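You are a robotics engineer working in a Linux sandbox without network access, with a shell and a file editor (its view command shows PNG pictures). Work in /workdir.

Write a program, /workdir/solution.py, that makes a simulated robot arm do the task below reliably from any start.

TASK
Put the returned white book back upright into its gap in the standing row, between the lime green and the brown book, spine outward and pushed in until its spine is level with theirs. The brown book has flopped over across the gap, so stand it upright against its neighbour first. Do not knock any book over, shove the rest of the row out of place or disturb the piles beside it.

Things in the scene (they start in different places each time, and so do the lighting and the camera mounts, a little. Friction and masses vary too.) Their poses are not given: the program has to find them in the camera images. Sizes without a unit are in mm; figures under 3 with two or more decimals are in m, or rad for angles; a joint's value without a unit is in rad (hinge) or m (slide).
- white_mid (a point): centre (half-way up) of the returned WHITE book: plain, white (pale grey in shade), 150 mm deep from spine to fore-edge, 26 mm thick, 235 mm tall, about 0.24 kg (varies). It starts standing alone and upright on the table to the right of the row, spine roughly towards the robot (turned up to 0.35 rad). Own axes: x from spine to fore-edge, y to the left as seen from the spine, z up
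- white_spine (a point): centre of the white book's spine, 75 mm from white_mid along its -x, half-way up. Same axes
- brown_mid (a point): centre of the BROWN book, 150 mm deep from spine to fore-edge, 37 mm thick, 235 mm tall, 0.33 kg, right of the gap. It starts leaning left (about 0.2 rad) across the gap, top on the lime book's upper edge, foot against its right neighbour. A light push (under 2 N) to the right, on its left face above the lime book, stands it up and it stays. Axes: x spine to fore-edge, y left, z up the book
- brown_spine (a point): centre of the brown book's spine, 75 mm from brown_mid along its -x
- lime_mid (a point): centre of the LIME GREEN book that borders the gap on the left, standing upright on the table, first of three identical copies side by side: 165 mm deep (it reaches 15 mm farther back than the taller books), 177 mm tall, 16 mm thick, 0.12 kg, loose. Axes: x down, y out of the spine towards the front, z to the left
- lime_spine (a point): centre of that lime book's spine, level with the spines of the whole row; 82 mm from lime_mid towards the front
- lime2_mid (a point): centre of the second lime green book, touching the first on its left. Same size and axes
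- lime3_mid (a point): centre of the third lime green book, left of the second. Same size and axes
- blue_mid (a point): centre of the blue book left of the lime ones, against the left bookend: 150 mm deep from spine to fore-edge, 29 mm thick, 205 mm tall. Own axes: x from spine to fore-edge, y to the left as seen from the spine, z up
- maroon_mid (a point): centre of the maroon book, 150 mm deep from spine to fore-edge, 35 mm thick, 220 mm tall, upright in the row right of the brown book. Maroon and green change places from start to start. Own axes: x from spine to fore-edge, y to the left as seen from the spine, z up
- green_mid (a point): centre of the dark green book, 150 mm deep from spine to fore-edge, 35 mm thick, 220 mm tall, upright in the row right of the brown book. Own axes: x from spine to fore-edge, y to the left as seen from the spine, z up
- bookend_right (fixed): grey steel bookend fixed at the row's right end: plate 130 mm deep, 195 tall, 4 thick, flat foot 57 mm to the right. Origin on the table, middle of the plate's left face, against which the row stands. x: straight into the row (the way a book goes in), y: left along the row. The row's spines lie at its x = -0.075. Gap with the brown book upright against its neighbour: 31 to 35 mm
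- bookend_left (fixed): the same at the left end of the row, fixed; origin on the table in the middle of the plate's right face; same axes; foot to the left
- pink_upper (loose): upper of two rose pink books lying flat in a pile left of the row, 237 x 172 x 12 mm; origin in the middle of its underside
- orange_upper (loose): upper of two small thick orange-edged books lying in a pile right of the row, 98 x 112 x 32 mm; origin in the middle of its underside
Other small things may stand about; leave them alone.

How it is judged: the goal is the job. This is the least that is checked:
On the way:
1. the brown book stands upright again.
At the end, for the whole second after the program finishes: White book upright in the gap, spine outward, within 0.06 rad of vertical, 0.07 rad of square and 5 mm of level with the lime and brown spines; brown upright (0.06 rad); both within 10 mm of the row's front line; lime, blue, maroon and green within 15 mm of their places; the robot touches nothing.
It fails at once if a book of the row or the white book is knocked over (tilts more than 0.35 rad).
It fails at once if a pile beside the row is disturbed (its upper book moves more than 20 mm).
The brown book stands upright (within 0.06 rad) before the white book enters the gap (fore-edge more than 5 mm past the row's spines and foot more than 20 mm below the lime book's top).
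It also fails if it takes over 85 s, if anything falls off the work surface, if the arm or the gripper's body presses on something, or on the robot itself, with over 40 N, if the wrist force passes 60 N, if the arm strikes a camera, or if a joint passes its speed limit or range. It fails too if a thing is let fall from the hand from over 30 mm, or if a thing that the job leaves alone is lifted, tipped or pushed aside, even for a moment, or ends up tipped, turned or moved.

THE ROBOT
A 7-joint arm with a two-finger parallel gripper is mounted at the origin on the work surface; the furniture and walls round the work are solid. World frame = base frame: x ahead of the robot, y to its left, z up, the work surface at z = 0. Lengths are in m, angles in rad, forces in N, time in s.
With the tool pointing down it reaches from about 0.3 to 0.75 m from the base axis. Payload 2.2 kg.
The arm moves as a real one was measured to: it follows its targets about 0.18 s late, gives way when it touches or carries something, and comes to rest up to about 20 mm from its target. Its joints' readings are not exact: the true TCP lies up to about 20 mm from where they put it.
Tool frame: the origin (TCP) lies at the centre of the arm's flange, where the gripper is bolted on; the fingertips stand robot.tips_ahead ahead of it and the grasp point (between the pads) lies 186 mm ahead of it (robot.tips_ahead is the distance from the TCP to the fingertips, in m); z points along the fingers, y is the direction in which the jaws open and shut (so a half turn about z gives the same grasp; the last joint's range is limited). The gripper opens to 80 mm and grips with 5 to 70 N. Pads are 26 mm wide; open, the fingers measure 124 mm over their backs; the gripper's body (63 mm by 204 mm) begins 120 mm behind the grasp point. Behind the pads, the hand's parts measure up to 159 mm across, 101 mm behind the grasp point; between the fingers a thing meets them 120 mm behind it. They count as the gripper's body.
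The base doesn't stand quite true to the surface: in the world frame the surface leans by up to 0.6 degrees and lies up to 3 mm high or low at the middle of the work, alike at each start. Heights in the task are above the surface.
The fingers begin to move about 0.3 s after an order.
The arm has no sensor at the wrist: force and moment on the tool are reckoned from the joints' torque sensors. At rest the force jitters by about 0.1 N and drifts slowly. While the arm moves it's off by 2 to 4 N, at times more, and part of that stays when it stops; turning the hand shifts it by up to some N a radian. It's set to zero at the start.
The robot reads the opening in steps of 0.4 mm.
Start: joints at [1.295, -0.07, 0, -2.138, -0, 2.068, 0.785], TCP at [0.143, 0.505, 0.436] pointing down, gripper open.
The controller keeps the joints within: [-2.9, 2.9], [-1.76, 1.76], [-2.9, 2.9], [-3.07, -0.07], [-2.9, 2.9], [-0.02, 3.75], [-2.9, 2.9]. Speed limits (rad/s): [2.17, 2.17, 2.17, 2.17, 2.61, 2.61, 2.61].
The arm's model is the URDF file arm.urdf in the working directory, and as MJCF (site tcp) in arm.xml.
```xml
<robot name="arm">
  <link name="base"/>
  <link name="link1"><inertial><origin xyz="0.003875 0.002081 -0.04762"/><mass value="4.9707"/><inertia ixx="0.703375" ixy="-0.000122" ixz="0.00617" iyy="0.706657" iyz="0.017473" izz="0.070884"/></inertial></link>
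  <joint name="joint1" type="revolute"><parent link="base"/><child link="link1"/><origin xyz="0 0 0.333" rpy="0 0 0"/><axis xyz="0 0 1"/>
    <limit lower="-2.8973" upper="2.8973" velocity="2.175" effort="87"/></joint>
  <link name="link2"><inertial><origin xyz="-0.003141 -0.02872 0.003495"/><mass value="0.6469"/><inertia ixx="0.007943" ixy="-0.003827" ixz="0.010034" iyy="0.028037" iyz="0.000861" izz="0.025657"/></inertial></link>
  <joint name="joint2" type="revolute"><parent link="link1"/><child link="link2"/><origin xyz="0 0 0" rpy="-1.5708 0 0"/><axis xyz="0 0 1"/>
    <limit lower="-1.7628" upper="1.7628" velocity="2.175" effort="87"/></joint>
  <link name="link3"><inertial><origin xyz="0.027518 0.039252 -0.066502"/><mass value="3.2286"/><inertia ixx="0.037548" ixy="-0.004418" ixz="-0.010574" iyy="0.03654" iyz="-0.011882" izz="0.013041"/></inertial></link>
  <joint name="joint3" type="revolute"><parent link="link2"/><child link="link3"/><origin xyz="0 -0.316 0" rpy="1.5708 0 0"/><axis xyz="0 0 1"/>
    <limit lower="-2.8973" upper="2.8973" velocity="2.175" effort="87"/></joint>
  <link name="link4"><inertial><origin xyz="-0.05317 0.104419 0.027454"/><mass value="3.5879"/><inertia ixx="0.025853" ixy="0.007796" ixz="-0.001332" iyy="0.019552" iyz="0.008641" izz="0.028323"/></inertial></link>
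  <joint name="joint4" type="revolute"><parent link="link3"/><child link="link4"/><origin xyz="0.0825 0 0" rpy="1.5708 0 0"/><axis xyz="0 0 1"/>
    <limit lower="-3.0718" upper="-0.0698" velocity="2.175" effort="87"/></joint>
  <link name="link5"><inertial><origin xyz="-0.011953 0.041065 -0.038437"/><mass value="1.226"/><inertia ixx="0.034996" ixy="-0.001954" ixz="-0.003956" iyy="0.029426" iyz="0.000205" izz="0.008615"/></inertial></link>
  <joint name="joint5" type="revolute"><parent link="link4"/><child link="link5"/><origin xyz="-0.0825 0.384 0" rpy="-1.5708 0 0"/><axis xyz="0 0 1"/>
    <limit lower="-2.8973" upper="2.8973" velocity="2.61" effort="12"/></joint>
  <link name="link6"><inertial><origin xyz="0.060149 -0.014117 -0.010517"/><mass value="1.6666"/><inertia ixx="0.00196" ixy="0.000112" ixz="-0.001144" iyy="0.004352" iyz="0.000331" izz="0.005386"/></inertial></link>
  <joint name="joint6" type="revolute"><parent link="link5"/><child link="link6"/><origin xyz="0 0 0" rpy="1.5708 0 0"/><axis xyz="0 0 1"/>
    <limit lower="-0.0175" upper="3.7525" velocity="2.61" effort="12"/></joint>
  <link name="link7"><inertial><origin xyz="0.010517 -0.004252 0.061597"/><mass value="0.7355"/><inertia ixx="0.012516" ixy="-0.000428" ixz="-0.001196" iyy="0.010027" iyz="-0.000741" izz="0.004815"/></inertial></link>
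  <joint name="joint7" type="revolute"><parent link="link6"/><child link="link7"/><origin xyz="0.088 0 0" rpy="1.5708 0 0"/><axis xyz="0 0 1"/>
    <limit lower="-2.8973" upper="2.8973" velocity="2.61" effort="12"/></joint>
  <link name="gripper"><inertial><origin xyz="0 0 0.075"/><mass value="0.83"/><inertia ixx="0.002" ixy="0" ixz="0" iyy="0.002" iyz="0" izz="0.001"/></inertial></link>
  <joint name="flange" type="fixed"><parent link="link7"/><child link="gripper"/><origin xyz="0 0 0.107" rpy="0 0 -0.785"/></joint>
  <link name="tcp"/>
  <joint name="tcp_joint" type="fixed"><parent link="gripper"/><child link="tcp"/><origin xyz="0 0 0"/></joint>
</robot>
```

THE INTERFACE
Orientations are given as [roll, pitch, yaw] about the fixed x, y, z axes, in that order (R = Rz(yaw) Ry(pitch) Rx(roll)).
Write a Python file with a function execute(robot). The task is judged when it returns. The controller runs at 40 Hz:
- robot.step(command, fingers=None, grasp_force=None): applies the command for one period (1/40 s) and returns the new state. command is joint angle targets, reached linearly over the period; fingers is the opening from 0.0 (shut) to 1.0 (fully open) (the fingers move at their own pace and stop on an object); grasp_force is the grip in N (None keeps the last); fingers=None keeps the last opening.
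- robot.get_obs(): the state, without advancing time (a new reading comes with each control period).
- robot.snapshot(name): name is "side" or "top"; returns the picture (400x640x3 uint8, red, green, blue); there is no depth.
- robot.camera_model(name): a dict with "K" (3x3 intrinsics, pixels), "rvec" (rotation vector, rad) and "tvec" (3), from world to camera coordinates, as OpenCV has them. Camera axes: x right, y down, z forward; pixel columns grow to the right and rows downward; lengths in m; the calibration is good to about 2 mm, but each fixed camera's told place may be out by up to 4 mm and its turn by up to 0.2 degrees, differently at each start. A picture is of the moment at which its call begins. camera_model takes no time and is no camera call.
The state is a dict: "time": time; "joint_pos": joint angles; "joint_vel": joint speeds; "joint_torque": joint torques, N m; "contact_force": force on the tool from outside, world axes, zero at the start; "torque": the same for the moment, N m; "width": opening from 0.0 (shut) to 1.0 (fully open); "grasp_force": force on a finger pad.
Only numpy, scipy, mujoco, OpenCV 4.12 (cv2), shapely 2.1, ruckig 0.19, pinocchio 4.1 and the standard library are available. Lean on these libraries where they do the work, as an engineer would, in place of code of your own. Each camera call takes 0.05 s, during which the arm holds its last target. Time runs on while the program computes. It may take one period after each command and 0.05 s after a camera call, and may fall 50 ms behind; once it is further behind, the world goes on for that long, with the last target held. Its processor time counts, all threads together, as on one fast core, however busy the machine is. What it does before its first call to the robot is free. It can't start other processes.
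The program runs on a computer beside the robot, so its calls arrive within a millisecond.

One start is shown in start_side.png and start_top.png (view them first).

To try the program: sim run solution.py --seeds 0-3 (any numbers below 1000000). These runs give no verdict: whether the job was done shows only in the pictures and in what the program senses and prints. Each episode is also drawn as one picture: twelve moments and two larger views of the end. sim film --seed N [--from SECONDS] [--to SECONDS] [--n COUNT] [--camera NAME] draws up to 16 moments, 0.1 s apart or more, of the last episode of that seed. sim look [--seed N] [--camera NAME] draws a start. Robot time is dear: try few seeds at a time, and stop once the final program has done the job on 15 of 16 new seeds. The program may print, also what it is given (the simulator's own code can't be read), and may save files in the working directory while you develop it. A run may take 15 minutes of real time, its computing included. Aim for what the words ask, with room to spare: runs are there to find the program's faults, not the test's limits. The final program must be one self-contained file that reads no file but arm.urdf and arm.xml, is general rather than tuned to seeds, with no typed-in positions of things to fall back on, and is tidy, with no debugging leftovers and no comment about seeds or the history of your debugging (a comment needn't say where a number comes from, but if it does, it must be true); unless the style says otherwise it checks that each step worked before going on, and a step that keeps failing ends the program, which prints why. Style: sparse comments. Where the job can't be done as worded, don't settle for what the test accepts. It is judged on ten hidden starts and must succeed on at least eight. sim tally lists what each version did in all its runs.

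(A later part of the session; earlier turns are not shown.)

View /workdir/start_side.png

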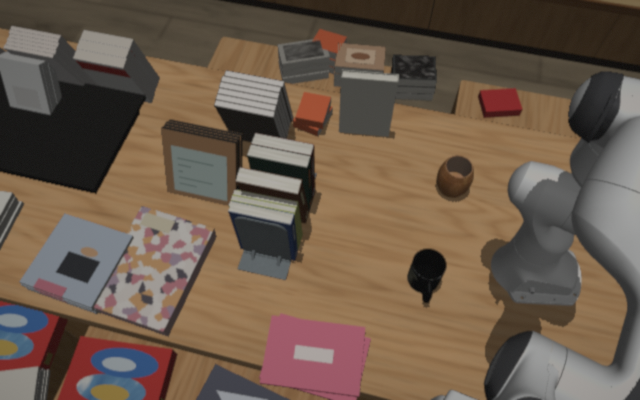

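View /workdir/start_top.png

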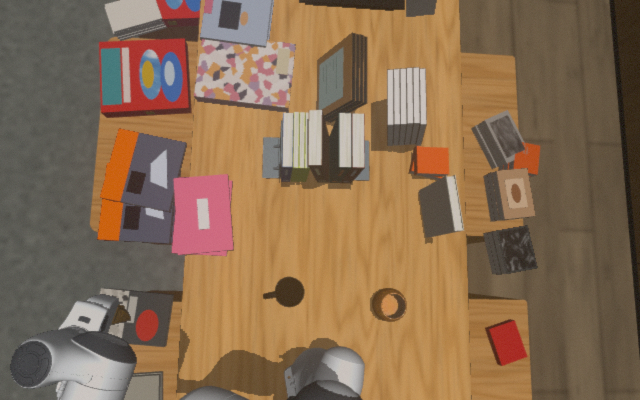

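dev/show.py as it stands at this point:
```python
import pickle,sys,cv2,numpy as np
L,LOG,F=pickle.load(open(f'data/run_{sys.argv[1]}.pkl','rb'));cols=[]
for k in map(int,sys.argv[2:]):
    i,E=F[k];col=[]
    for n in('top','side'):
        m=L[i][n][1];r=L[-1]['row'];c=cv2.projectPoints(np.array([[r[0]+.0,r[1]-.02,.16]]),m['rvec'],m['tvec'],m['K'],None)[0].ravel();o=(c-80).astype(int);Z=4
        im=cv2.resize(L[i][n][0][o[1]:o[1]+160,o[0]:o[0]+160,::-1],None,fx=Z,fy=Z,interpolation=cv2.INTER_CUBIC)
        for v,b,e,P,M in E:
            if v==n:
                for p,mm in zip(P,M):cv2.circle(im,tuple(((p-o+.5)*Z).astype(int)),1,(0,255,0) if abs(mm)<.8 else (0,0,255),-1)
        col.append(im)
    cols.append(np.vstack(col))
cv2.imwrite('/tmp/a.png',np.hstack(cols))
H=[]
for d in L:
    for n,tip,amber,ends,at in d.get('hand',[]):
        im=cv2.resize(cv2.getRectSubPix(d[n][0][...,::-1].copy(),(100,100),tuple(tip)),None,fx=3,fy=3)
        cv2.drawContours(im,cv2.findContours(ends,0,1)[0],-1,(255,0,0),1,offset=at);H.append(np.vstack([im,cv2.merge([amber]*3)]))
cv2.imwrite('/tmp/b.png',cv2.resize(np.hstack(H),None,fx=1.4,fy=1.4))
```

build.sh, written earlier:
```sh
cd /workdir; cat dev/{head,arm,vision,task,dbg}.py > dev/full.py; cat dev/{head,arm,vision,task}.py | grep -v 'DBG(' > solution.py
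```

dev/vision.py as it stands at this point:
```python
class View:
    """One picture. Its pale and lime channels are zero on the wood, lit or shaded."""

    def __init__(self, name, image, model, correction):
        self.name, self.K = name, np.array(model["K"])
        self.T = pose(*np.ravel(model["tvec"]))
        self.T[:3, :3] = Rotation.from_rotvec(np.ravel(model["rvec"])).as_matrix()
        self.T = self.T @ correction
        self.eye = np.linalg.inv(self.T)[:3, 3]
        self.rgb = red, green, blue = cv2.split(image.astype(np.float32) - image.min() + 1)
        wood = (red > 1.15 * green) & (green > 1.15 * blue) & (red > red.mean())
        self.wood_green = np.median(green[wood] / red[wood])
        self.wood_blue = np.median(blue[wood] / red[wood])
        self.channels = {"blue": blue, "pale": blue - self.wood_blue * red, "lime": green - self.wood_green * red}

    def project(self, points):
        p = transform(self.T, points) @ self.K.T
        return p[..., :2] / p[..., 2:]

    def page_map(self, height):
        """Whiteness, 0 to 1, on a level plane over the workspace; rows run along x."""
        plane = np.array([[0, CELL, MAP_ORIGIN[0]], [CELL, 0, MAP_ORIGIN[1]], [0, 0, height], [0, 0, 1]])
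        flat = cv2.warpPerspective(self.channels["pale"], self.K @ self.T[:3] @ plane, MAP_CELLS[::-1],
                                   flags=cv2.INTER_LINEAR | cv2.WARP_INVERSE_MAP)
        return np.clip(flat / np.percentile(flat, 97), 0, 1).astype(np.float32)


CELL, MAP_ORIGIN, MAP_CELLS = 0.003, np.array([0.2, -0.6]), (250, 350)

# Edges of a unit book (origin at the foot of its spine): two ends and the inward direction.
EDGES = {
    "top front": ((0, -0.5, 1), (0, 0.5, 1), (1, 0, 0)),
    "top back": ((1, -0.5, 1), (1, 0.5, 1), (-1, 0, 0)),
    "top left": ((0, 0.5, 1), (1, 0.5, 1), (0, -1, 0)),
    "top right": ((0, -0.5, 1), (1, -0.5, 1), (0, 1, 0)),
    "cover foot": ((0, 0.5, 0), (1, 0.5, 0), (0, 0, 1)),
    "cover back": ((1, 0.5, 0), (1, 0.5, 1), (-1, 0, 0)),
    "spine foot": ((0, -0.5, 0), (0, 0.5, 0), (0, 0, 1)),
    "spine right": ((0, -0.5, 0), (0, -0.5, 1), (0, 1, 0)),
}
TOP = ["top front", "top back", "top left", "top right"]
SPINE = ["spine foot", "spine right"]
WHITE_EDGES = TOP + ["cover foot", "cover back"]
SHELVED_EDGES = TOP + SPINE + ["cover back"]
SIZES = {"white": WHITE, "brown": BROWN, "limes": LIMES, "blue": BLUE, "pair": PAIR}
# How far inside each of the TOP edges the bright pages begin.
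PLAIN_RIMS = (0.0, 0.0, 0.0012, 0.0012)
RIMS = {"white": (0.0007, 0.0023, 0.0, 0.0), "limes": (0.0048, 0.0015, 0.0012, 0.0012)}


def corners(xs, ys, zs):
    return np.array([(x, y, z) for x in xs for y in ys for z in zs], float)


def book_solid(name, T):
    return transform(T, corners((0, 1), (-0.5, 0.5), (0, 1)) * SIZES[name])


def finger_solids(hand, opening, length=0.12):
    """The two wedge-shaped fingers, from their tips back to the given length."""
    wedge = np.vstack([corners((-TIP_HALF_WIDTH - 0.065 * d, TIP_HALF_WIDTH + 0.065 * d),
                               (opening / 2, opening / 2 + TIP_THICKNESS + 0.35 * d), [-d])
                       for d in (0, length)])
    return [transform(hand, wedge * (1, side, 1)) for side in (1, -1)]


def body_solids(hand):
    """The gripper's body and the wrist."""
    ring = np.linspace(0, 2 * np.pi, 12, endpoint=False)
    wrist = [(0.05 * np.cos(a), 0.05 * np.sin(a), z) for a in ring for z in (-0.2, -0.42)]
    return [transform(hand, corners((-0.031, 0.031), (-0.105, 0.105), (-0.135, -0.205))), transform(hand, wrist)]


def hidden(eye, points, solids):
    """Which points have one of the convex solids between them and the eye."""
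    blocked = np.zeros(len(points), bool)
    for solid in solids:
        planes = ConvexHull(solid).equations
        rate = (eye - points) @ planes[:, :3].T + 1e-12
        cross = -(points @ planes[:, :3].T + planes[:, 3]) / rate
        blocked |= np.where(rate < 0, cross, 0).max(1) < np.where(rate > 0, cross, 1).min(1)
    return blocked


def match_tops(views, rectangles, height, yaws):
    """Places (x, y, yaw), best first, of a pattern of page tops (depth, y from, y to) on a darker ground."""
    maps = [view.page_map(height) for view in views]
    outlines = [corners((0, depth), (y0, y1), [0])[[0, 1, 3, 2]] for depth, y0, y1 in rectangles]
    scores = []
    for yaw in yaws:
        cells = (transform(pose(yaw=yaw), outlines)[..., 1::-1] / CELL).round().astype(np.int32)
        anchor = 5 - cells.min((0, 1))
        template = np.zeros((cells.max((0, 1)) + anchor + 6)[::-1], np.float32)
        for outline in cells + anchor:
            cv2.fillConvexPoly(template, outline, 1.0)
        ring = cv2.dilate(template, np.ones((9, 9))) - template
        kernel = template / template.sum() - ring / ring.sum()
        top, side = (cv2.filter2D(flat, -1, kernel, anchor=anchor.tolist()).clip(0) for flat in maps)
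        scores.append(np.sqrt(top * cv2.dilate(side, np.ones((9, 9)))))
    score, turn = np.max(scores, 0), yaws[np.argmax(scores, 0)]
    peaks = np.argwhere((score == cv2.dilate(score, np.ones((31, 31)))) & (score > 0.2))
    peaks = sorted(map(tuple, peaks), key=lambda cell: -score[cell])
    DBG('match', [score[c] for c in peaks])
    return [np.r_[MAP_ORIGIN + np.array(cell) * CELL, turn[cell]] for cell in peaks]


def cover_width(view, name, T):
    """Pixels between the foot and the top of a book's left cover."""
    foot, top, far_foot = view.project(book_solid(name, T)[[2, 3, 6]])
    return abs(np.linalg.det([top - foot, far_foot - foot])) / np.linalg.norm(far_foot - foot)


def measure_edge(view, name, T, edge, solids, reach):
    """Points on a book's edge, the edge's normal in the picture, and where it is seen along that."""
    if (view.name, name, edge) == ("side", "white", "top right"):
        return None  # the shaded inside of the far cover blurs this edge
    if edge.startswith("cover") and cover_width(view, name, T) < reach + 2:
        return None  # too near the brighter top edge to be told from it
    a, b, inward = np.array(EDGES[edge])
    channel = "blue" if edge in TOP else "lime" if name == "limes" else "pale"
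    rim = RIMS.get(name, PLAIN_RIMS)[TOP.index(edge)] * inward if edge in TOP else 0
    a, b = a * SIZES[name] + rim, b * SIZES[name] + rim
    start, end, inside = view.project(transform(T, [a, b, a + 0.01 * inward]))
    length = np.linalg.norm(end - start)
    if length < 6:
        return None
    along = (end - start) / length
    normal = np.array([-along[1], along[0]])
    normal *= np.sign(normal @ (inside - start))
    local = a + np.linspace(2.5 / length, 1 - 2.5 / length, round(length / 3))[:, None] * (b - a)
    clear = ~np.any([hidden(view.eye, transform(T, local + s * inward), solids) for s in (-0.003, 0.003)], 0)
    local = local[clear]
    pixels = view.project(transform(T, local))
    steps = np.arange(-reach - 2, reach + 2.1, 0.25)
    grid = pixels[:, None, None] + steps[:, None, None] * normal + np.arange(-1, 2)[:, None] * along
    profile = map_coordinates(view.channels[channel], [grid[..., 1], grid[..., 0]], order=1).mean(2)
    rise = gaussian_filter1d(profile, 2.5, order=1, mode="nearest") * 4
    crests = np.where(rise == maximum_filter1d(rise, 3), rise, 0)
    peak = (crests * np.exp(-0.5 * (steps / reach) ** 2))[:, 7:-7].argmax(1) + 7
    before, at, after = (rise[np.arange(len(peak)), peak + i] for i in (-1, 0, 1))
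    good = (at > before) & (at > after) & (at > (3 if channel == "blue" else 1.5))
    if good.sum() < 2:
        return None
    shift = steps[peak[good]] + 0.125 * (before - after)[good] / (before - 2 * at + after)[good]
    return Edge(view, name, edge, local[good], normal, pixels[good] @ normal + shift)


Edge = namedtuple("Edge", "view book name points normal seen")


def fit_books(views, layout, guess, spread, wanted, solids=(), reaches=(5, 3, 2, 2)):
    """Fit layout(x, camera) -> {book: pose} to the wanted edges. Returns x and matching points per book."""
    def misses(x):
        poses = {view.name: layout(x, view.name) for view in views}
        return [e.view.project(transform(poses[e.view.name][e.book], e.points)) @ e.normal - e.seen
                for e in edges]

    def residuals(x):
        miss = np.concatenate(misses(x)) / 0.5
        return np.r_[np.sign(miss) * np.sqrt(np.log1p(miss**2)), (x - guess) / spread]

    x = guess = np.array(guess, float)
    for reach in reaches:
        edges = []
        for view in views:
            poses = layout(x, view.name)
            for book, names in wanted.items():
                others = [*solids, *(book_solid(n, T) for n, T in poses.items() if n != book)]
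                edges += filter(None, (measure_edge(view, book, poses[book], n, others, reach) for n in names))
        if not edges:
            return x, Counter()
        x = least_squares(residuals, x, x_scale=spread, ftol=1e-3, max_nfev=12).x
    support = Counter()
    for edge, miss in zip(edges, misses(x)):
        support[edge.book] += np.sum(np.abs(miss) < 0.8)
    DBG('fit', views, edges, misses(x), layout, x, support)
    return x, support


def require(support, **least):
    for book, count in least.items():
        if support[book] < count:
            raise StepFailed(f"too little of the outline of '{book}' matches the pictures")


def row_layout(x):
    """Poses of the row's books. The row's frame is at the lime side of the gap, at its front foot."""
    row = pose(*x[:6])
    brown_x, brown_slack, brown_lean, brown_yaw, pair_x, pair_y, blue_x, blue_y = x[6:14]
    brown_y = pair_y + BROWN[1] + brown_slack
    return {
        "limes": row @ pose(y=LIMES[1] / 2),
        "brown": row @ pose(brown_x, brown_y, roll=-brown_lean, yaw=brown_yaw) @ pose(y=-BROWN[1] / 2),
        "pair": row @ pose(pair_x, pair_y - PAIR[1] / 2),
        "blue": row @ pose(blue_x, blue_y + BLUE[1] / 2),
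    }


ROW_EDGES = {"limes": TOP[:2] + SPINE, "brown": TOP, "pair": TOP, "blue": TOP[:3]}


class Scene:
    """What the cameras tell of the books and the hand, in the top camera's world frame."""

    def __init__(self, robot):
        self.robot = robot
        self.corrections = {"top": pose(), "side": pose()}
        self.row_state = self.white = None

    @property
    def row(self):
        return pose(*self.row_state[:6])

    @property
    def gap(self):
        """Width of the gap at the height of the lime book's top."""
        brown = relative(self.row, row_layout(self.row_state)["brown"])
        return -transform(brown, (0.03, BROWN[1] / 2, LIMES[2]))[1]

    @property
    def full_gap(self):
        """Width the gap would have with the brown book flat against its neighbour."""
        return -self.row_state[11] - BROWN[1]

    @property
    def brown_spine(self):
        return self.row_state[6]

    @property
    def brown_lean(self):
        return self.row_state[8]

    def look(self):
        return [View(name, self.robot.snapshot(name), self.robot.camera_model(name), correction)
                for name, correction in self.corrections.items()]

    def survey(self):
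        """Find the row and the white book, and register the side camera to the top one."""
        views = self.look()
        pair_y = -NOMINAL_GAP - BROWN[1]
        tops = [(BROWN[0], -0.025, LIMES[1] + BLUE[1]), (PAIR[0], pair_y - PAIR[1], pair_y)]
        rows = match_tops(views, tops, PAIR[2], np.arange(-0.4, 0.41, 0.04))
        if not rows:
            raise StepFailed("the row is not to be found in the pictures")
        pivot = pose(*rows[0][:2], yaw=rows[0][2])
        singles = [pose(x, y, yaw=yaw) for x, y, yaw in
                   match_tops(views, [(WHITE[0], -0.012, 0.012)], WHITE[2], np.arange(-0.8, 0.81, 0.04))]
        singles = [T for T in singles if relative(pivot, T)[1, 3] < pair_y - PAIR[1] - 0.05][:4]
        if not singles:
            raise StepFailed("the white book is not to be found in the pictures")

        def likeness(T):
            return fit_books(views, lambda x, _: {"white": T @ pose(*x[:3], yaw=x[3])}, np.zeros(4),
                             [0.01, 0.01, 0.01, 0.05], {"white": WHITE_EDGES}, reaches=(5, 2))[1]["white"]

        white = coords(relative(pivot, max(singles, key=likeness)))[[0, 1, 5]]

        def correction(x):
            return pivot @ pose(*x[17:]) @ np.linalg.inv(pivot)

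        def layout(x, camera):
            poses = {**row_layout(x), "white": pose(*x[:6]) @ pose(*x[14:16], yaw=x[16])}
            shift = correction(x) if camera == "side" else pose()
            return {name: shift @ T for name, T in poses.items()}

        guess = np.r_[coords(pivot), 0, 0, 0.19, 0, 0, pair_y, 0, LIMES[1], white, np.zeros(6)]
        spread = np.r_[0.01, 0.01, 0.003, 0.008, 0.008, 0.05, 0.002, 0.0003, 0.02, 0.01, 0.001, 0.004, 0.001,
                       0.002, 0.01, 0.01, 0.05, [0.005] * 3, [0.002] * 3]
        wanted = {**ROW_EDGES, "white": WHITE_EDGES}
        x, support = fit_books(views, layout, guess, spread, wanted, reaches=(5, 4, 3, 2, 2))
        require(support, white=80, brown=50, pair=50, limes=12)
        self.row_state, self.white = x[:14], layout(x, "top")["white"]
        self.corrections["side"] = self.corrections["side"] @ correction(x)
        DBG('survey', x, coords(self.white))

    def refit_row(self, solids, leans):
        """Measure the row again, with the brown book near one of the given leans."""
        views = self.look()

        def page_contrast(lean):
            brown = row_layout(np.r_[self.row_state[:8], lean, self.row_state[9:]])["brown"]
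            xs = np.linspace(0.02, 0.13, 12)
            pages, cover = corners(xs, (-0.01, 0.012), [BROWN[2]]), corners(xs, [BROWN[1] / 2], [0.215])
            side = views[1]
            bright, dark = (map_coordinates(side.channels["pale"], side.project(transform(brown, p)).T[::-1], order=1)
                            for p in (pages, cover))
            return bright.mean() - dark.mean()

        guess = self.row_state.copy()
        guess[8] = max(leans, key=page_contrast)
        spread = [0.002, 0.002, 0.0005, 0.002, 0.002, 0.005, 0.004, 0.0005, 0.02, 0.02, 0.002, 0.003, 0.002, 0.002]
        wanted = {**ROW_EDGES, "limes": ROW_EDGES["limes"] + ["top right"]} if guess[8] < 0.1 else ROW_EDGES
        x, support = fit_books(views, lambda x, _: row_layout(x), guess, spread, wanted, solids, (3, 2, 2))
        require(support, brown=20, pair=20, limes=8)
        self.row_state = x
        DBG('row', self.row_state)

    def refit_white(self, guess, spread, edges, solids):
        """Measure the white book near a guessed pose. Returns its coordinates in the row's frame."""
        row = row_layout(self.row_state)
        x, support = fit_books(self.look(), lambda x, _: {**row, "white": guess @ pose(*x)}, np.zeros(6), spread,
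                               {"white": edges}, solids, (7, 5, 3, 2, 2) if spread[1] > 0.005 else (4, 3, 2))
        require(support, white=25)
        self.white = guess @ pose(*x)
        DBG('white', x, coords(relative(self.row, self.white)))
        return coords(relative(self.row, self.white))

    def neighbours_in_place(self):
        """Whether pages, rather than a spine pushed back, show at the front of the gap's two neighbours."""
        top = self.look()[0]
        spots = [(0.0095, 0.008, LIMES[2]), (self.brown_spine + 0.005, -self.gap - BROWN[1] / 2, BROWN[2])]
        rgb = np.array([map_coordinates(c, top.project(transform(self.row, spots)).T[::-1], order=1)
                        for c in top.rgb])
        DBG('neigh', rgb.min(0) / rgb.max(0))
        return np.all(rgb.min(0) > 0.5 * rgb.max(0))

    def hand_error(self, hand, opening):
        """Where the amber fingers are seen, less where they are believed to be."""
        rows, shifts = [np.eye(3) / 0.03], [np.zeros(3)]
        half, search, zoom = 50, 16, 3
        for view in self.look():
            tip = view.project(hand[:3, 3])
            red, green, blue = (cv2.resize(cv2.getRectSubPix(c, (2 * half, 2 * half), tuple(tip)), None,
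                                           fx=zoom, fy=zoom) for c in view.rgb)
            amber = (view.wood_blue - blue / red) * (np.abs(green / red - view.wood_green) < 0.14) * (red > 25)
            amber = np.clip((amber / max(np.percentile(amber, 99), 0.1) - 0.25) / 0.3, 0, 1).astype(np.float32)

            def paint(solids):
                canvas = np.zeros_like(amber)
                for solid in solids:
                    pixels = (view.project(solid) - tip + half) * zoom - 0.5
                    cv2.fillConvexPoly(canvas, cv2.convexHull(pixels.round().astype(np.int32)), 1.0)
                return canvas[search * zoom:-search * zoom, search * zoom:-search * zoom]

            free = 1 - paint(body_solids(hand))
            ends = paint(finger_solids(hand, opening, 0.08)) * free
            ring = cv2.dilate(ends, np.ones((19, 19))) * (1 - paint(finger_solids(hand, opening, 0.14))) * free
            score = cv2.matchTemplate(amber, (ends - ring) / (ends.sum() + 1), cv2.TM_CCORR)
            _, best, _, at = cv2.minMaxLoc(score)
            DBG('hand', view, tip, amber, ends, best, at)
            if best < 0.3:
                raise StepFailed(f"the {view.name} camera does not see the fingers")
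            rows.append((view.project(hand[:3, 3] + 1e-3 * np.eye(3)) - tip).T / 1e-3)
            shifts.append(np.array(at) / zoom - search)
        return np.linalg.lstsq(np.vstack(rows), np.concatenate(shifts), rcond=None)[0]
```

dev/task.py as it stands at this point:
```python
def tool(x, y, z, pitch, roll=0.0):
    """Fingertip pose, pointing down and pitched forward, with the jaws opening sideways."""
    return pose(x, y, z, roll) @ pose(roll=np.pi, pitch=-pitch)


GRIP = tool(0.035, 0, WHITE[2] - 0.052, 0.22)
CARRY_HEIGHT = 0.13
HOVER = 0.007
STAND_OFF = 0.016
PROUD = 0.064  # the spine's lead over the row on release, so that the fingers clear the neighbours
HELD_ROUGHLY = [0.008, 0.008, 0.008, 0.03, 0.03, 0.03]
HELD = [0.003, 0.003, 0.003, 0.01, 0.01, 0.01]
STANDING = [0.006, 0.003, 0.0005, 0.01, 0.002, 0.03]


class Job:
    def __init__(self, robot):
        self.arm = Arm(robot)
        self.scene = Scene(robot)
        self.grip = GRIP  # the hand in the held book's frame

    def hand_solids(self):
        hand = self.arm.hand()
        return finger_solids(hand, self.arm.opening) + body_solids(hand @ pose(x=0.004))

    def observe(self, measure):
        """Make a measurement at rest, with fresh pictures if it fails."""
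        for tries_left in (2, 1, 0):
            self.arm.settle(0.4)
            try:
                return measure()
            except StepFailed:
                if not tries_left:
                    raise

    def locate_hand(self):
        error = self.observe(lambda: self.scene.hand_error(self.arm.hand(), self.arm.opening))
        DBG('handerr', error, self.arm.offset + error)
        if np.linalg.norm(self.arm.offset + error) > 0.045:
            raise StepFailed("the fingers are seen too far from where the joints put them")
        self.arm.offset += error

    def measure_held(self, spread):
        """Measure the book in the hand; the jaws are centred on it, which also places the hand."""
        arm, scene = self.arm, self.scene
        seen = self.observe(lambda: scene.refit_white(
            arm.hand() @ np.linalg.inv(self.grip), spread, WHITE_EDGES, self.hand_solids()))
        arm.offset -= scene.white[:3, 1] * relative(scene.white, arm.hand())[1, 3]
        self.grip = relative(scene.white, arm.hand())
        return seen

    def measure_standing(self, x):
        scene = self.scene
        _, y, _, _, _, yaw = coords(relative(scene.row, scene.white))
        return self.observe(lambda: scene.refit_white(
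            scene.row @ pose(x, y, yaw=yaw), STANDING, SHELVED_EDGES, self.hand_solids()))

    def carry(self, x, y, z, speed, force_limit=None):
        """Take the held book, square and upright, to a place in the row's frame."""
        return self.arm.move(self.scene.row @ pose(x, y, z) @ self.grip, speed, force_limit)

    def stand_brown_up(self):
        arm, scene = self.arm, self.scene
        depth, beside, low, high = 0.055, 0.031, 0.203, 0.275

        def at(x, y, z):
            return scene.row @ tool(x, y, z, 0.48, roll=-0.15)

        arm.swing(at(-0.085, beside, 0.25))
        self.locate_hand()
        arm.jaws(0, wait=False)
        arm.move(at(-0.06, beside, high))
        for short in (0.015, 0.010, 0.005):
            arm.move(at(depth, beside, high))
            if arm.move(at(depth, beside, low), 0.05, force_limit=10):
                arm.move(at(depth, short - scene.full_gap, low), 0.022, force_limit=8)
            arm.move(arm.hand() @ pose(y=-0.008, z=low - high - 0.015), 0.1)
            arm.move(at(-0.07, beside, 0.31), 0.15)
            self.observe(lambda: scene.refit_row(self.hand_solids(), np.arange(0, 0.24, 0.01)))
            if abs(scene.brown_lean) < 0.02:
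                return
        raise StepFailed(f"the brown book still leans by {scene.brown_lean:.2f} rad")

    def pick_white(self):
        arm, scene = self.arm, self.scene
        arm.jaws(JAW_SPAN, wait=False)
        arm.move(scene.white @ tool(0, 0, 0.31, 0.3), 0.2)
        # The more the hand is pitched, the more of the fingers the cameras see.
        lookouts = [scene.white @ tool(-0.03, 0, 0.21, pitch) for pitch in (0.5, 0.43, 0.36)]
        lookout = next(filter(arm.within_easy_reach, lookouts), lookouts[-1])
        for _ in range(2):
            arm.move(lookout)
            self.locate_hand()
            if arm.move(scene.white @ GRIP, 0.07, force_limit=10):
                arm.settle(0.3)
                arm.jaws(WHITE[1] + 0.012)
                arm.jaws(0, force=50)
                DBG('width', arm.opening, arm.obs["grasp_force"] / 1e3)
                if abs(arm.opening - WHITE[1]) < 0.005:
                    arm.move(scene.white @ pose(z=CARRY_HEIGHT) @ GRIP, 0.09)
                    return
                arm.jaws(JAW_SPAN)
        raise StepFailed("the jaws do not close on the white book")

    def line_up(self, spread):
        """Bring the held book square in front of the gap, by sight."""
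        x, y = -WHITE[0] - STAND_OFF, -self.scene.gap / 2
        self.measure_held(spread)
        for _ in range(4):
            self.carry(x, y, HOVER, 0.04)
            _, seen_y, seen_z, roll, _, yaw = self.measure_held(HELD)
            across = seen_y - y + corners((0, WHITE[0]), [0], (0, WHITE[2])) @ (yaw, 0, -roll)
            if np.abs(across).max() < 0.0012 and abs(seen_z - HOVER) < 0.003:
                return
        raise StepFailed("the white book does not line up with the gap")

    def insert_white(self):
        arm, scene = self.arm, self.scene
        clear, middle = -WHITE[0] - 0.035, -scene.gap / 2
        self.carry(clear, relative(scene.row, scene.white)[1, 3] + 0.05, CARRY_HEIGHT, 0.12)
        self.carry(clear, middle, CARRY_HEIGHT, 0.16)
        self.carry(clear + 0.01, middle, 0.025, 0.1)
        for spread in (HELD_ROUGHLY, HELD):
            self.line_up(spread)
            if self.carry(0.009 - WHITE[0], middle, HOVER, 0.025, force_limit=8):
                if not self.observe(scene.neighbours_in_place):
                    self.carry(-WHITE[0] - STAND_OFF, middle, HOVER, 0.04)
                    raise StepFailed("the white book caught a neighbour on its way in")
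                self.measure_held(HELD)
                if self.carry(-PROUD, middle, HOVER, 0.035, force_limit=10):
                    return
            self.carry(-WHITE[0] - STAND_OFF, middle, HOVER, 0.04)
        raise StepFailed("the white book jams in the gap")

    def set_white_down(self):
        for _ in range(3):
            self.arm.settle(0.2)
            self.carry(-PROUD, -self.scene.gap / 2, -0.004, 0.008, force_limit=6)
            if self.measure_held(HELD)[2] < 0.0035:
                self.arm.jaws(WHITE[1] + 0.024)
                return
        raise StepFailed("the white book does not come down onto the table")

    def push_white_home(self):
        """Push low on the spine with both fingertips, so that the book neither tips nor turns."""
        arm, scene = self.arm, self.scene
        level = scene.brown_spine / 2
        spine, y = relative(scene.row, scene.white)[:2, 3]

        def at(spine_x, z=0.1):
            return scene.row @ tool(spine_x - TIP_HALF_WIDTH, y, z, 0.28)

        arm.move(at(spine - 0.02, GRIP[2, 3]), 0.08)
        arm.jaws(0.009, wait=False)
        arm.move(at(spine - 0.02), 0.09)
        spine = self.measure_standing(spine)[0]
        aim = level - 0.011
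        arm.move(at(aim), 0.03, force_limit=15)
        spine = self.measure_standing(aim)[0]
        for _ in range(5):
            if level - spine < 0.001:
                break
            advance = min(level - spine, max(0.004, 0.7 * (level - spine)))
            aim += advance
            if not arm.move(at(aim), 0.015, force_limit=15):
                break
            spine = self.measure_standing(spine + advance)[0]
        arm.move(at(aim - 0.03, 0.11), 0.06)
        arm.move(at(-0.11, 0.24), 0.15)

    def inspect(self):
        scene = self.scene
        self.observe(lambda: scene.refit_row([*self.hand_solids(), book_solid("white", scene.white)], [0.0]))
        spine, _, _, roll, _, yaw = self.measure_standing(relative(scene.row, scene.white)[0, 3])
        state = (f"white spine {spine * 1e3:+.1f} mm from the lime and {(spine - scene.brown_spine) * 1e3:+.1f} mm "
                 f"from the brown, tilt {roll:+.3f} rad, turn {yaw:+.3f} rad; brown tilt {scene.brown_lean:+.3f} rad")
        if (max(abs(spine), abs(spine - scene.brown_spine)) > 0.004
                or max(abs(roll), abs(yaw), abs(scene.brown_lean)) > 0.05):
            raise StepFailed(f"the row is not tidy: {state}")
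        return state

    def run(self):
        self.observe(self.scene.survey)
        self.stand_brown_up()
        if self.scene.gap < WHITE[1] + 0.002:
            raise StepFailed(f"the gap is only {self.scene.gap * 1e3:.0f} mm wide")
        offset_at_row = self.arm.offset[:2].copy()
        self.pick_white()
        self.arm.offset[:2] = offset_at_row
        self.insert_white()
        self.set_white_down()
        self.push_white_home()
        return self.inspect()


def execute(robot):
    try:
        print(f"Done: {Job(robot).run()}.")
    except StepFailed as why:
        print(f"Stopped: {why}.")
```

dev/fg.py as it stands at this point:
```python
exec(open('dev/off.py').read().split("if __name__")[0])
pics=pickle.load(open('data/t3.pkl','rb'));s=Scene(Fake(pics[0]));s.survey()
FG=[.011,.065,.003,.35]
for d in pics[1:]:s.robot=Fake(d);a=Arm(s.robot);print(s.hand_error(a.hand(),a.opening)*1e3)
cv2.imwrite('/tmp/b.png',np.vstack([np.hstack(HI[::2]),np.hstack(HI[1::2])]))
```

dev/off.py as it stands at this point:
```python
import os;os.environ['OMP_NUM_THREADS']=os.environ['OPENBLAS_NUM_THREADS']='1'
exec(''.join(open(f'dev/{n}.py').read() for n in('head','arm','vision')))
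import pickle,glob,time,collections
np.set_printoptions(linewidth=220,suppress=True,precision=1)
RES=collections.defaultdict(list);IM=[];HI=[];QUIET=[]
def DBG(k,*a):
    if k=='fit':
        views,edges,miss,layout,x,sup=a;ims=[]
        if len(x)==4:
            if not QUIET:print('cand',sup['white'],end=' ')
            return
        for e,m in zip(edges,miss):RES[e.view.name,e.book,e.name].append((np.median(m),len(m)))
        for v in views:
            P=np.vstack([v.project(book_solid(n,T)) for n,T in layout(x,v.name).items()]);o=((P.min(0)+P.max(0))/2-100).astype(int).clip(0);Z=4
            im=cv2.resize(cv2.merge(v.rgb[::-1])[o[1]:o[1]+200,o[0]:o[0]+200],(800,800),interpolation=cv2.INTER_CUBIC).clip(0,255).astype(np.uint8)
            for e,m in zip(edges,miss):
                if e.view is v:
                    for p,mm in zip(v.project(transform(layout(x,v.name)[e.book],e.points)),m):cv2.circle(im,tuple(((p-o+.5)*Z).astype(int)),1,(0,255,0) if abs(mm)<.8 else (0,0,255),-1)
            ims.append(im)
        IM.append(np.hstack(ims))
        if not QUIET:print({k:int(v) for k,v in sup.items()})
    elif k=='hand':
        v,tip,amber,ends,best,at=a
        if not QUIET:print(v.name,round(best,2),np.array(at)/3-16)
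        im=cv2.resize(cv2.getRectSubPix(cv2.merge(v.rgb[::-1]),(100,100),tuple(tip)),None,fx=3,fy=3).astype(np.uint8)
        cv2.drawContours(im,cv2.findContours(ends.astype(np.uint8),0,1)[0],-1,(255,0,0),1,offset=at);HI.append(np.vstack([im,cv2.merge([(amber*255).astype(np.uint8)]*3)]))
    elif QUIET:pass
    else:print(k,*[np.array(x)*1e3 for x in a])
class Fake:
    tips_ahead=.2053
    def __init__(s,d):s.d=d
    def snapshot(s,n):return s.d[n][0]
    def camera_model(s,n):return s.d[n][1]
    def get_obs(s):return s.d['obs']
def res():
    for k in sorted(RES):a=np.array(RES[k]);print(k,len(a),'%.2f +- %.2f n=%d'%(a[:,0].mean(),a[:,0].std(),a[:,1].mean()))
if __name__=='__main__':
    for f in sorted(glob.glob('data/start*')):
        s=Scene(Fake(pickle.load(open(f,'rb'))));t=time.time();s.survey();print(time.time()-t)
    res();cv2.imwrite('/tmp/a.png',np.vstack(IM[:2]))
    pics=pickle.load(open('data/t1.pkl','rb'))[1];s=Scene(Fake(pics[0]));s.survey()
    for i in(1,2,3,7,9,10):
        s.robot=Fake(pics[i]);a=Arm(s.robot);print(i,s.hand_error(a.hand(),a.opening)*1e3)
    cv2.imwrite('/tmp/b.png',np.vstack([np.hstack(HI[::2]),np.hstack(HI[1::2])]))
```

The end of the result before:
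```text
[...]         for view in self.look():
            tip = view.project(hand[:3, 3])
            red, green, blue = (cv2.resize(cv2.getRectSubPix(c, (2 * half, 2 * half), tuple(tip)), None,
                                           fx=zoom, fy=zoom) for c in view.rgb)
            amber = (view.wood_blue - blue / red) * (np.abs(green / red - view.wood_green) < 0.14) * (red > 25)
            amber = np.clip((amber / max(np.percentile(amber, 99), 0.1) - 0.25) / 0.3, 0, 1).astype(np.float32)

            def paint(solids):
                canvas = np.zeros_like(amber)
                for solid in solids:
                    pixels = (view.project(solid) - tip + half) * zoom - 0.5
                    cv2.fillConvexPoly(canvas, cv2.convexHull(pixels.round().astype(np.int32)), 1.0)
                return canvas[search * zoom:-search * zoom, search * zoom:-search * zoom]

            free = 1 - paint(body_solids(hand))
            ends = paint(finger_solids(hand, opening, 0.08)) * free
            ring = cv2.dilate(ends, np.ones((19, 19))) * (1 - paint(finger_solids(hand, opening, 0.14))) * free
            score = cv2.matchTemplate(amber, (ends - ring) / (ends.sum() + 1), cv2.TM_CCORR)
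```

```bash
cd /workdir; python dev/show.py 2374 1; python -c "
import pickle,numpy as np;np.set_printoptions(linewidth=220)
L=pickle.load(open('data/run_2374.pkl','rb'))[0];d=L[1];t=d['hand'][1][1].astype(int);im=d['side'][0];print(im.min());print(im[t[1]-26:t[1]+30:2,t[0]+9].T)"
```

View /tmp/b.png

```text
17
[[146 140 126 100  89  85 102 136 135 140 141 143 146 147 148 147 147 131 107 105 107 103 113 105  98  88  90  99]
 [113 108  97  79  71  67  80 105 104 109 110 113 115 115 116 115 115 102  82  82  82  80  87  81  77  70  71  78]
 [ 81  78  70  55  51  49  58  75  74  78  80  81  83  83  84  83  83  73  56  54  55  55  57  54  54  50  52  54]]
```

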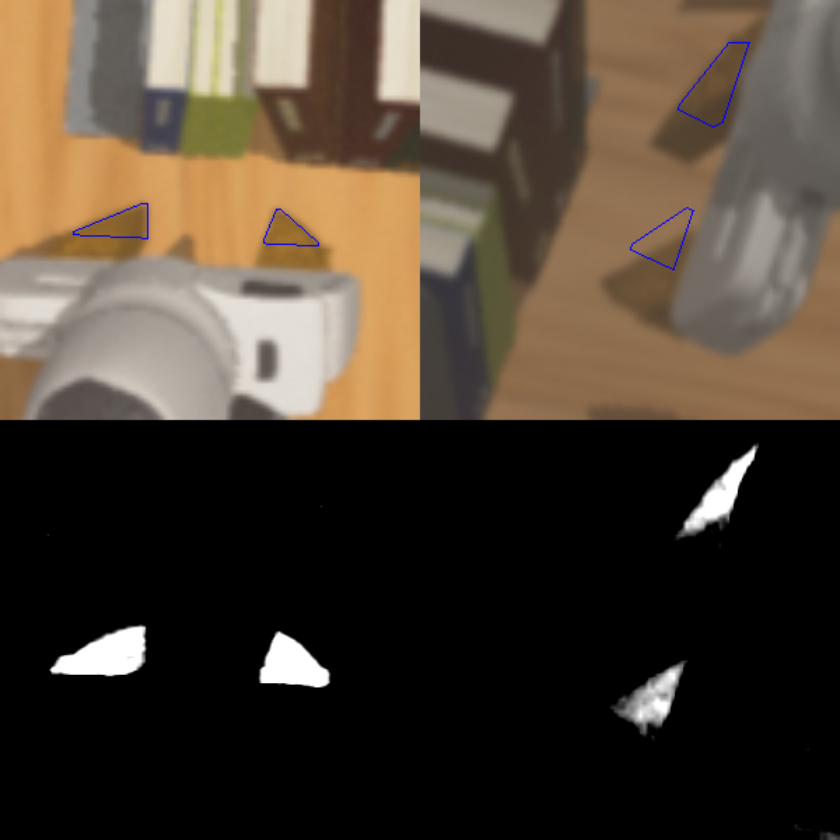

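```bash
cd /workdir; python - <<'E'
s=open('dev/vision.py').read()
s=s[:s.index("    def hand_error")]+'''    def hand_error(self, hand, opening):
        """Where the fingers are seen, less where they are believed to be."""
        views, tip = self.look(), hand[:3, 3]
        shifts = np.concatenate([finger_shift(view, hand, opening) for view in views])
        slopes = np.vstack([(view.project(tip + 1e-3 * np.eye(3)) - view.project(tip)).T / 1e-3 for view in views])
        error = np.linalg.lstsq(slopes, shifts, rcond=None)[0]
        DBG('agree', np.linalg.norm(slopes @ error - shifts) / 1e3)
        if np.linalg.norm(slopes @ error - shifts) > 2.5:
            raise StepFailed("the cameras disagree on where the fingers are")
        return error


'''
s=s.replace('''def row_layout''','''def finger_shift(view, hand, opening):
    """Pixels from where the fingers should appear to where their amber colour and dark outline do."""
    half, search, zoom = 50, 16, 3
    tip = view.project(hand[:3, 3])
    patch = cv2.resize(cv2.getRectSubPix(cv2.merge(view.rgb), (2 * half, 2 * half), tuple(tip)), None,
                       fx=zoom, fy=zoom)
    # Glare lifts the black level locally.
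    red, green, blue = cv2.split(np.maximum(patch - np.float32(np.percentile(patch.min(2), 0.3)), 0) + 4)
    wood_green, wood_blue = wood_tint(red, green, blue)
    amber = (wood_blue - blue / red) * (np.abs(green / red - wood_green) < 0.16) * (red > 22)
    amber = np.clip((amber / max(np.percentile(amber, 99), 0.1) - 0.25) / 0.3, 0, 1).astype(np.float32)

    def paint(solids):
        canvas = np.zeros_like(amber)
        for solid in solids:
            pixels = (view.project(solid) - tip + half) * zoom - 0.5
            cv2.fillConvexPoly(canvas, cv2.convexHull(pixels.round().astype(np.int32)), 1.0)
        return canvas[search * zoom:-search * zoom, search * zoom:-search * zoom]

    def gradient(image):
        return np.dstack(np.gradient(cv2.GaussianBlur(image, (0, 0), 1.5)))

    free = 1 - paint(body_solids(hand))
    whole, ends = paint(finger_solids(hand, opening, 0.14)), paint(finger_solids(hand, opening, 0.08)) * free
    near = cv2.dilate(ends, np.ones((19, 19))) * free
    outline, edges = gradient(whole) * near[..., None], -gradient(blue)
    edges /= np.linalg.norm(edges, axis=2, keepdims=True) + 0.5
    score = cv2.matchTemplate(amber, (ends - near * (1 - whole)) / (ends.sum() + 1), cv2.TM_CCORR)
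    score += 2 * cv2.matchTemplate(edges, outline / (np.linalg.norm(outline, axis=2).sum() + 1), cv2.TM_CCORR)
    _, best, _, at = cv2.minMaxLoc(score / 3)
    DBG('hand', view, tip, amber, ends, best, at)
    if best < 0.35:
        raise StepFailed(f"the {view.name} camera does not see the fingers")
    return np.array(at) / zoom - search


def row_layout''',1)
a=s.index("        wood = (red");b=s.index("    def project")
s=s[:a]+'''        wood_green, wood_blue = wood_tint(red, green, blue)
        self.channels = {"blue": blue, "pale": blue - wood_blue * red, "lime": green - wood_green * red}

'''+s[b:]
s='''def wood_tint(red, green, blue):
    """Green and blue of the wooden table, as shares of its red."""
    wood = (red > 1.15 * green) & (green > 1.15 * blue) & (red > 0.8 * red.mean())
    if not wood.any():
        raise StepFailed("the table is not in sight")
    return np.median(green[wood] / red[wood]), np.median(blue[wood] / red[wood])


'''+s
s=s.replace("solids=(), reaches=(5, 3, 2, 2))","reaches, solids=())").replace("wanted, solids, (3, 2, 2))","wanted, (3, 2, 2), solids)")
s=s.replace('''        row = row_layout(self.row_state)
        x, support''','''        row = row_layout(self.row_state)
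        reaches = (7, 5, 3, 2, 2) if spread[1] > 0.005 else (4, 3, 2)
        x, support''').replace("solids, (7, 5, 3, 2, 2) if spread[1] > 0.005 else (4, 3, 2))","reaches, solids)")
open('dev/vision.py','w').write(s)
s=open('dev/task.py').read()
a=s.index("    def locate_hand");b=s.index("    def measure_held")
s=s[:a]+'''    def locate_hand(self):
        """Correct the hand's position by sight, trying other backgrounds if it is not seen well."""
        arm = self.arm
        place = arm.hand(arm.plan[-1])
        for aside in (0.0, 0.025, -0.025):
            if aside:
                arm.move(pose(y=aside, z=0.05) @ place)
            arm.settle(0.4)
            try:
                offset = arm.offset + self.scene.hand_error(arm.hand(), arm.opening)
                DBG('handerr', offset)
                if np.linalg.norm(offset) > 0.04:
                    raise StepFailed("the fingers are seen too far from where the joints put them")
                arm.offset = offset
                return
            except StepFailed as why:
                failure = why
        raise failure

'''+s[b:]
s=s.replace("            self.locate_hand()\n            if arm.move(scene.white @ GRIP","            self.locate_hand()\n            arm.move(lookout, 0.06)\n            if arm.move(scene.white @ GRIP")
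open('dev/task.py','w').write(s)
E
bash dev/build.sh
cat > dev/hs.py <<'E'
exec(open('dev/off.py').read().split("if __name__")[0])
def DBG(k,*a):
    if k=='hand':sc.append(round(a[4],2))
    if k=='agree':sc.append(round(float(a[0])*1e3,1))
for f in sorted(glob.glob('data/run_*')):
  for d in pickle.load(open(f,'rb'))[0]:
    if 'hand' not in d:continue
    print(f[9:13],end=' ')
    for haze in(0,.15):
        e=dict(d);sc=[]
        for n,tip,*_ in d['hand']:
            y,x=np.mgrid[:400,:640];h=haze*np.exp(-((x-tip[0]-30)**2+(y-tip[1])**2)/2/110**2)[...,None];e[n]=((d[n][0]*(1-h)+255*h).astype(np.uint8),d[n][1])
        s=Scene(Fake(e));s.corrections=d['corr'];a=Arm(s.robot);a.offset=d['offset']
        try:r=(s.hand_error(a.hand(),a.opening)+a.offset)*1e3
        except StepFailed as w:r=w
        print('%-20s %-22s'%(sc,r),end='')
    print()
E
python dev/hs.py
```

```text
2350 [0.91, 0.83, 0.3]    [-10.8  -2.1 -15.1]   [0.91, 0.81, 0.2]    [-11.1  -1.2 -13.4]   
2350 [0.86, 0.77, 0.0]    [-7.1 14.9 -3.6]      [0.86, 0.75, 0.0]    [-7.1 14.9 -3.6]      
2374 [0.89, 0.8, 0.5]     [ -6.6  -1.4 -13.6]   [0.88, 0.75, 0.5]    [ -6.6  -1.4 -13.6]   
5492 [0.9, 0.82, 0.2]     [ -5.8  -2.3 -10.4]   [0.89, 0.73, 0.3]    [ -5.3  -2.4 -12.6]   
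5492 [0.87, 0.85, 0.3]    [-2.8 11.5 -2.3]      [0.85, 0.83, 0.1]    [-3.2 11.4 -2.5]      
6086 [0.87, 0.82, 0.1]    [ -5.4  -3.3 -10.9]   [0.86, 0.8, 0.1]     [ -5.4  -3.3 -10.9]   
6086 [0.87, 0.85, 0.6]    [-2.9 11.3  1.2]      [0.82, 0.84, 0.6]    [-2.9 11.3  1.2]      
674. [0.89, 0.83, 0.0]    [ -3.7  -1.3 -10.1]   [0.88, 0.82, 0.0]    [ -3.7  -1.3 -10.1]   
674. [0.82, 0.71, 0.6]    [ 0.6 15.7  2.1]      [0.81, 0.69, 0.6]    [ 0.6 15.7  2.1]      
688. [0.9, 0.82, 0.4]     [ -5.8  -3.3 -14.8]   [0.89, 0.8, 0.4]     [ -5.8  -3.3 -14.8]   
688. [0.88, 0.74, 0.4]    [-3.8 12.7 -2. ]      [0.87, 0.72, 0.3]    [-3.8 13.5 -0. ]      
7418 [0.91, 0.83, 0.3]    [ -3.1  -2.4 -10.9]   [0.9, 0.81, 0.3]     [ -3.1  -2.4 -10.9]   
7418 [0.86, 0.83, 0.0]    [-2.4 11.6  0.5]      [0.85, 0.82, 0.0]    [-2.4 11.6  0.5]      
8493 [0.91, 0.84, 0.0]    [ -7.6  -2.2 -12.2]   [0.91, 0.82, 0.0]    [ -7.6  -2.2 -12.2]   
8493 [0.87, 0.83, 0.4]    [-5.8 15.3  1. ]      [0.85, 0.82, 0.4]    [-5.8 15.3  1. ]      
8665 [0.9, 0.83, 0.1]     [-1.6  0.9 -9.9]      [0.89, 0.82, 0.1]    [-1.6  0.9 -9.9]      
8665 [0.78, 0.77, 0.5]    [ 3.3 16.4  0.8]      [0.78, 0.75, 0.5]    [ 3.3 16.4  0.8]      
9374 [0.89, 0.8, 0.1]     [ -5.7  -4.2 -11.6]   [0.88, 0.78, 0.1]    [ -5.7  -4.2 -11.6]   
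9374 [0.81, 0.77, 0.6]    [-0.4 12.   1.4]      [0.8, 0.76, 0.6]     [-0.4 12.   1.4]
```

```bash
cd /workdir; python - <<'E'
s=open('dev/vision.py').read()
s=s.replace("best < 0.35","best < 0.5")
open('dev/vision.py','w').write(s)
s=open('dev/task.py').read()
a=s.index("        arm.swing(at(");b=s.index("            arm.move(arm.hand() @")
s=s[:a]+'''        def find_fingers():
            arm.jaws(JAW_SPAN, wait=False)
            arm.swing(at(-0.085, beside, 0.25))
            self.locate_hand()
            arm.jaws(0, wait=False)
            arm.move(at(-0.06, beside, high))

        reached = False
        for short in (0.015, 0.010, 0.005):
            if not reached:
                find_fingers()
            arm.move(at(depth, beside, high))
            reached = arm.move(at(depth, beside, low), 0.05, force_limit=10)
            if reached:
                arm.move(at(depth, short - scene.full_gap, low), 0.022, force_limit=8)
'''+s[b:]
open('dev/task.py','w').write(s)
E
bash dev/build.sh; cp dev/full.py dev/sv.py; cat >> dev/sv.py <<'E'
def run(s):s.scene.survey();return ''
Job.run=run
E
sim run dev/sv.py --seeds 20-43 | grep -e survey -e Stopped -e rror | sed -E 's/ +/ /g'
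```

```text
 sup {'limes': 38, 'brown': 98, 'pair': 110, 'blue': 56, 'white': 129} 0.0 survey [ 536. 11.8 3.1 -9.4 -2.8 101.3 0.3 -0. 188.2 -1.9 0.3 -72.1 0.1 48.1 -160.7 -331.3 156.1 5.4 1.7 -0.1 -0.1 -1.6 1.1] [ 409.6 -334. 5.8 -9.8 -1.3 257.4]
 sup {'limes': 44, 'brown': 96, 'pair': 110, 'blue': 55, 'white': 121} 0.0 survey [ 581.9 47.6 1.7 -8.6 -5.2 -97.1 -0. -0. 181.3 -2.7 -0. -70.9 0. 47.9 -177.7 -341.3 -245.8 -8.8 -3.7 -3.5 -1.7 0.2 0.5] [ 372. -274.9 3.8 -7.1 -7.1 -342.8]
 sup {'limes': 44, 'brown': 99, 'pair': 110, 'blue': 54, 'white': 124} 0.0 survey [ 536.4 8.1 0.4 -10.5 -4.2 37.1 0.3 -0. 177.9 -0.5 -0.1 -71. 0. 47.4 -190.2 -344.9 73. -0.9 1. -1.2 -1.3 0. 1.8] [ 359.1 -343.6 3.2 -10.7 -3.4 110.1]
 sup {'limes': 44, 'brown': 98, 'pair': 110, 'blue': 55, 'white': 117} 0.0 survey [ 573.6 45.4 1.3 -6.9 -3.5 -92.9 -0.4 -0. 191.6 -2.7 -0.2 -72.3 -0.2 47.7 -154.3 -369. 214.4 -1.7 3.4 0.6 -0.5 0.2 3.2] [ 385.7 -307.7 3.3 -7.5 -1.9 121.5]
 sup {'limes': 45, 'brown': 100, 'pair': 110, 'blue': 51, 'white': 123} 0.0 survey [ 536.8 31.4 -1.6 -13.9 -4. 2.8 0.1 -0. 181. -0.2 0.1 -71.8 -0.2 46.8 -171.8 -345. -217.3 4.3 -9.4 4. -3. -0.7 0.3] [ 366. -314. 2.5 -12.7 -6.9 -214.5]
 sup {'limes': 44, 'brown': 98, 'pair': 109, 'blue': 53, 'white': 126} 0.0 survey [ 533.3 4.9 -2. -11. -4.7 -26.6 0.1 -0. 194.6 -3.3 -0.2 -73.7 0.3 47.2 -135.6 -326.1 -298.3 1.1 5.2 3. 0.1 -1.4 -2.4] [ 389.1 -317.4 0.9 -9.1 -7.7 -324.9]
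 sup {'limes': 46, 'brown': 96, 'pair': 111, 'blue': 54, 'white': 120} 0.0 survey [ 557.1 60.2 -1.7 -11.7 -6.8 -65. 0.2 -0. 192.5 0.5 -0.3 -73.2 0.2 47.6 -123.8 -332.7 -195. 3.7 -2. -2. -1.6 -1.2 0.5] [ 411.9 -263.8 1.4 -10.2 -8.9 -260. ]
 sup {'limes': 46, 'brown': 98, 'pair': 109, 'blue': 53, 'white': 119} 0.0 survey [ 568.2 22.1 1.3 -12.6 -3. -39.6 -0.2 -0. 181.4 -2.2 0. -71.2 -0. 47.5 -165.8 -330.5 -306.4 -6.4 4. -2.3 2.1 -1.4 -4. ] [ 389.4 -301.5 5. -11.1 -6.7 -346. ]
 sup {'limes': 44, 'brown': 99, 'pair': 111, 'blue': 54, 'white': 122} 0.0 survey [ 530.1 28.7 0.4 -10.9 -2.9 93. -0.2 -0. 196.7 -1.5 0. -74. -0.3 47.6 -153.6 -295.9 -240.2 -0.9 -0.3 -1.5 -0.6 -0.3 -0.8] [ 404.7 -280.2 3.2 -9.9 -5.4 -147.2]
 sup {'limes': 46, 'brown': 98, 'pair': 110, 'blue': 54, 'white': 123} 0.0 survey [ 532.1 38.4 -3.9 -8.6 -3. -50.4 -0. -0. 185.6 -3. -0.1 -71.7 0.1 47.8 -132.5 -368.8 -182.5 1.8 1.2 0.1 1.4 -1.3 -2.6] [ 381.1 -323.3 -1.2 -7.9 -4.5 -232.9]
 sup {'limes': 45, 'brown': 100, 'pair': 111, 'blue': 54, 'white': 129} 0.0 survey [ 530.2 43.2 -0.5 -9.9 -1. 105.1 -0.1 -0.1 176.4 -2.8 0.1 -70.1 -0.2 47.8 -208.3 -338.8 161. 6.7 3.6 3. -0.4 -1. 1.7] [ 358.6 -315.6 2.6 -9.9 0.6 266. ]
 sup {'limes': 45, 'brown': 100, 'pair': 110, 'blue': 54, 'white': 117} 0.0 survey [ 561.7 36.8 1.4 -10.5 -2.7 82.5 -0.1 -0.1 180.9 -3. 0.1 -71.4 -0.2 47.2 -182.3 -339.9 -384.6 -9.5 -2.6 0.9 -1.9 0.7 0.5] [ 408.1 -317. 4.5 -8.7 -6.4 -302.1]
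 sup {'limes': 45, 'brown': 98, 'pair': 110, 'blue': 54, 'white': 124} 0.0 survey [ 543.1 32.3 0.2 -8.9 -4.2 -27. -0. -0. 177.4 -0.4 -0.2 -70.7 -0.4 47.4 -119.7 -335.6 238. -0.4 -2.6 -1.3 -0.5 -0.9 0.2] [ 414.3 -299.9 2.7 -9.6 -2. 210.9]
 sup {'limes': 45, 'brown': 98, 'pair': 110, 'blue': 54, 'white': 127} 0.0 survey [ 555. 38.9 1.3 -9.7 -3.7 -58.9 0.3 -0. 176.1 -0.1 0. -70.2 -0.1 48.1 -128.4 -352.7 192.8 -3.1 -0.1 -4.9 0.3 -0.4 -0.1] [ 406. -305.6 4.2 -10.2 -1.8 133.8]
 sup {'limes': 42, 'brown': 99, 'pair': 111, 'blue': 55, 'white': 127} 0.0 survey [ 515.2 45.7 -0.8 -10.9 -2.1 36.8 -0. -0. 179.6 -1.9 0.1 -70.6 -0.2 47.9 -162.4 -333.3 -376. -0.6 5.1 0.6 -0.1 0.2 -1.2] [ 365.1 -293.3 2.5 -9.3 -5.9 -339.1]
 sup {'limes': 43, 'brown': 98, 'pair': 110, 'blue': 55, 'white': 122} 0.0 survey [ 525.5 21.9 -0.9 -11.1 -3.9 109.6 0.1 -0. 189.3 -2.3 0. -73. -0. 47.1 -179.5 -331.1 -263.7 -1.5 0.9 -2.4 -1.9 -0.8 0. ] [ 383.2 -326.9 2. -9.7 -6.7 -154.1]
 sup {'limes': 44, 'brown': 100, 'pair': 110, 'blue': 54, 'white': 120} 0.0 survey [ 532.1 24.9 -0.6 -14.4 -3.2 -20.9 0.2 -0. 186.5 -0.8 -0. -72.3 0. 47.4 -117. -337.6 -188.7 2.5 1.8 2.3 -0.7 -0.8 -0.7] [ 408. -310.1 3.9 -13.5 -5.8 -209.6]
 sup {'limes': 45, 'brown': 97, 'pair': 110, 'blue': 54, 'white': 128} 0.0 survey [ 565. 39.1 -0.7 -10.9 -5.8 34.7 0.1 -0. 193.7 -1.7 -0.2 -73.9 0.1 46.7 -177. -338.8 63. 0.8 -1.2 3.5 -2.5 -0.7 1.1] [ 399.8 -305.7 2. -11.3 -5.1 97.6]
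 sup {'limes': 46, 'brown': 99, 'pair': 111, 'blue': 54, 'white': 128} 0.0 survey [ 547.4 16.5 -0.2 -12.5 -7.1 33.6 -0.1 -0. 184. -0.7 -0.1 -72.1 -0.1 47.1 -152.3 -327. -6.9 -3. -2.2 0.8 -1.5 -1. -2.4] [ 406.2 -315.4 2.8 -12.5 -7.2 26.7]
 sup {'limes': 45, 'brown': 97, 'pair': 109, 'blue': 54, 'white': 129} 0.0 survey [ 575.2 28.6 -1.1 -12.4 -6.6 -72.7 0.1 -0. 181.2 -2. -0.2 -71.5 0.1 47.3 -158.6 -354.3 263.1 1.1 0.7 0.3 -0.5 -0. -0.1] [ 391.3 -313.2 2.3 -13.7 -3.2 190.4]
 sup {'limes': 46, 'brown': 98, 'pair': 110, 'blue': 55, 'white': 127} 0.0 survey [ 572.4 46.7 -3. -11. -5.3 -103.6 -0.1 -0. 193.7 -3.7 -0.2 -72.8 0.1 47.9 -166.8 -376.6 186.8 5.5 6.5 5.7 -0.2 -1.7 -2.1] [ 367.6 -310.5 0.2 -11.8 -3.2 83.3]
 sup {'limes': 44, 'brown': 100, 'pair': 111, 'blue': 54, 'white': 125} 0.0 survey [ 560.2 40.8 -2.1 -11.2 -1.6 80.7 0.2 -0. 177.7 -1.8 0. -70.9 0. 47.2 -190.1 -305.6 -200.6 -0.5 -3.9 6.3 -2.2 -0.5 -0.4] [ 395.3 -279.1 1. -10.7 -3.8 -119.9]
 sup {'limes': 45, 'brown': 98, 'pair': 110, 'blue': 54, 'white': 119} 0.0 survey [ 558.6 20.1 0. -12.7 -3.7 49.5 0.3 -0.1 176.9 -1.9 0. -70.3 0.1 47.5 -191.6 -341.3 -92.4 0.7 3.9 1.3 -0.6 -1.7 0.4] [ 384.1 -330.2 3.7 -12.3 -4.8 -42.9]
 sup {'limes': 45, 'brown': 99, 'pair': 109, 'blue': 54, 'white': 114} 0.0 survey [ 546.5 1.8 2.1 -13.2 -3.2 85.5 -0.2 -0. 197.6 -2. -0.2 -74.3 -0.2 47.2 -187.7 -306.7 -138.3 -3.9 -3.1 1.4 -0.6 -1.3 -4.4] [ 385.6 -319.8 5.5 -12.7 -5. -52.8]
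```

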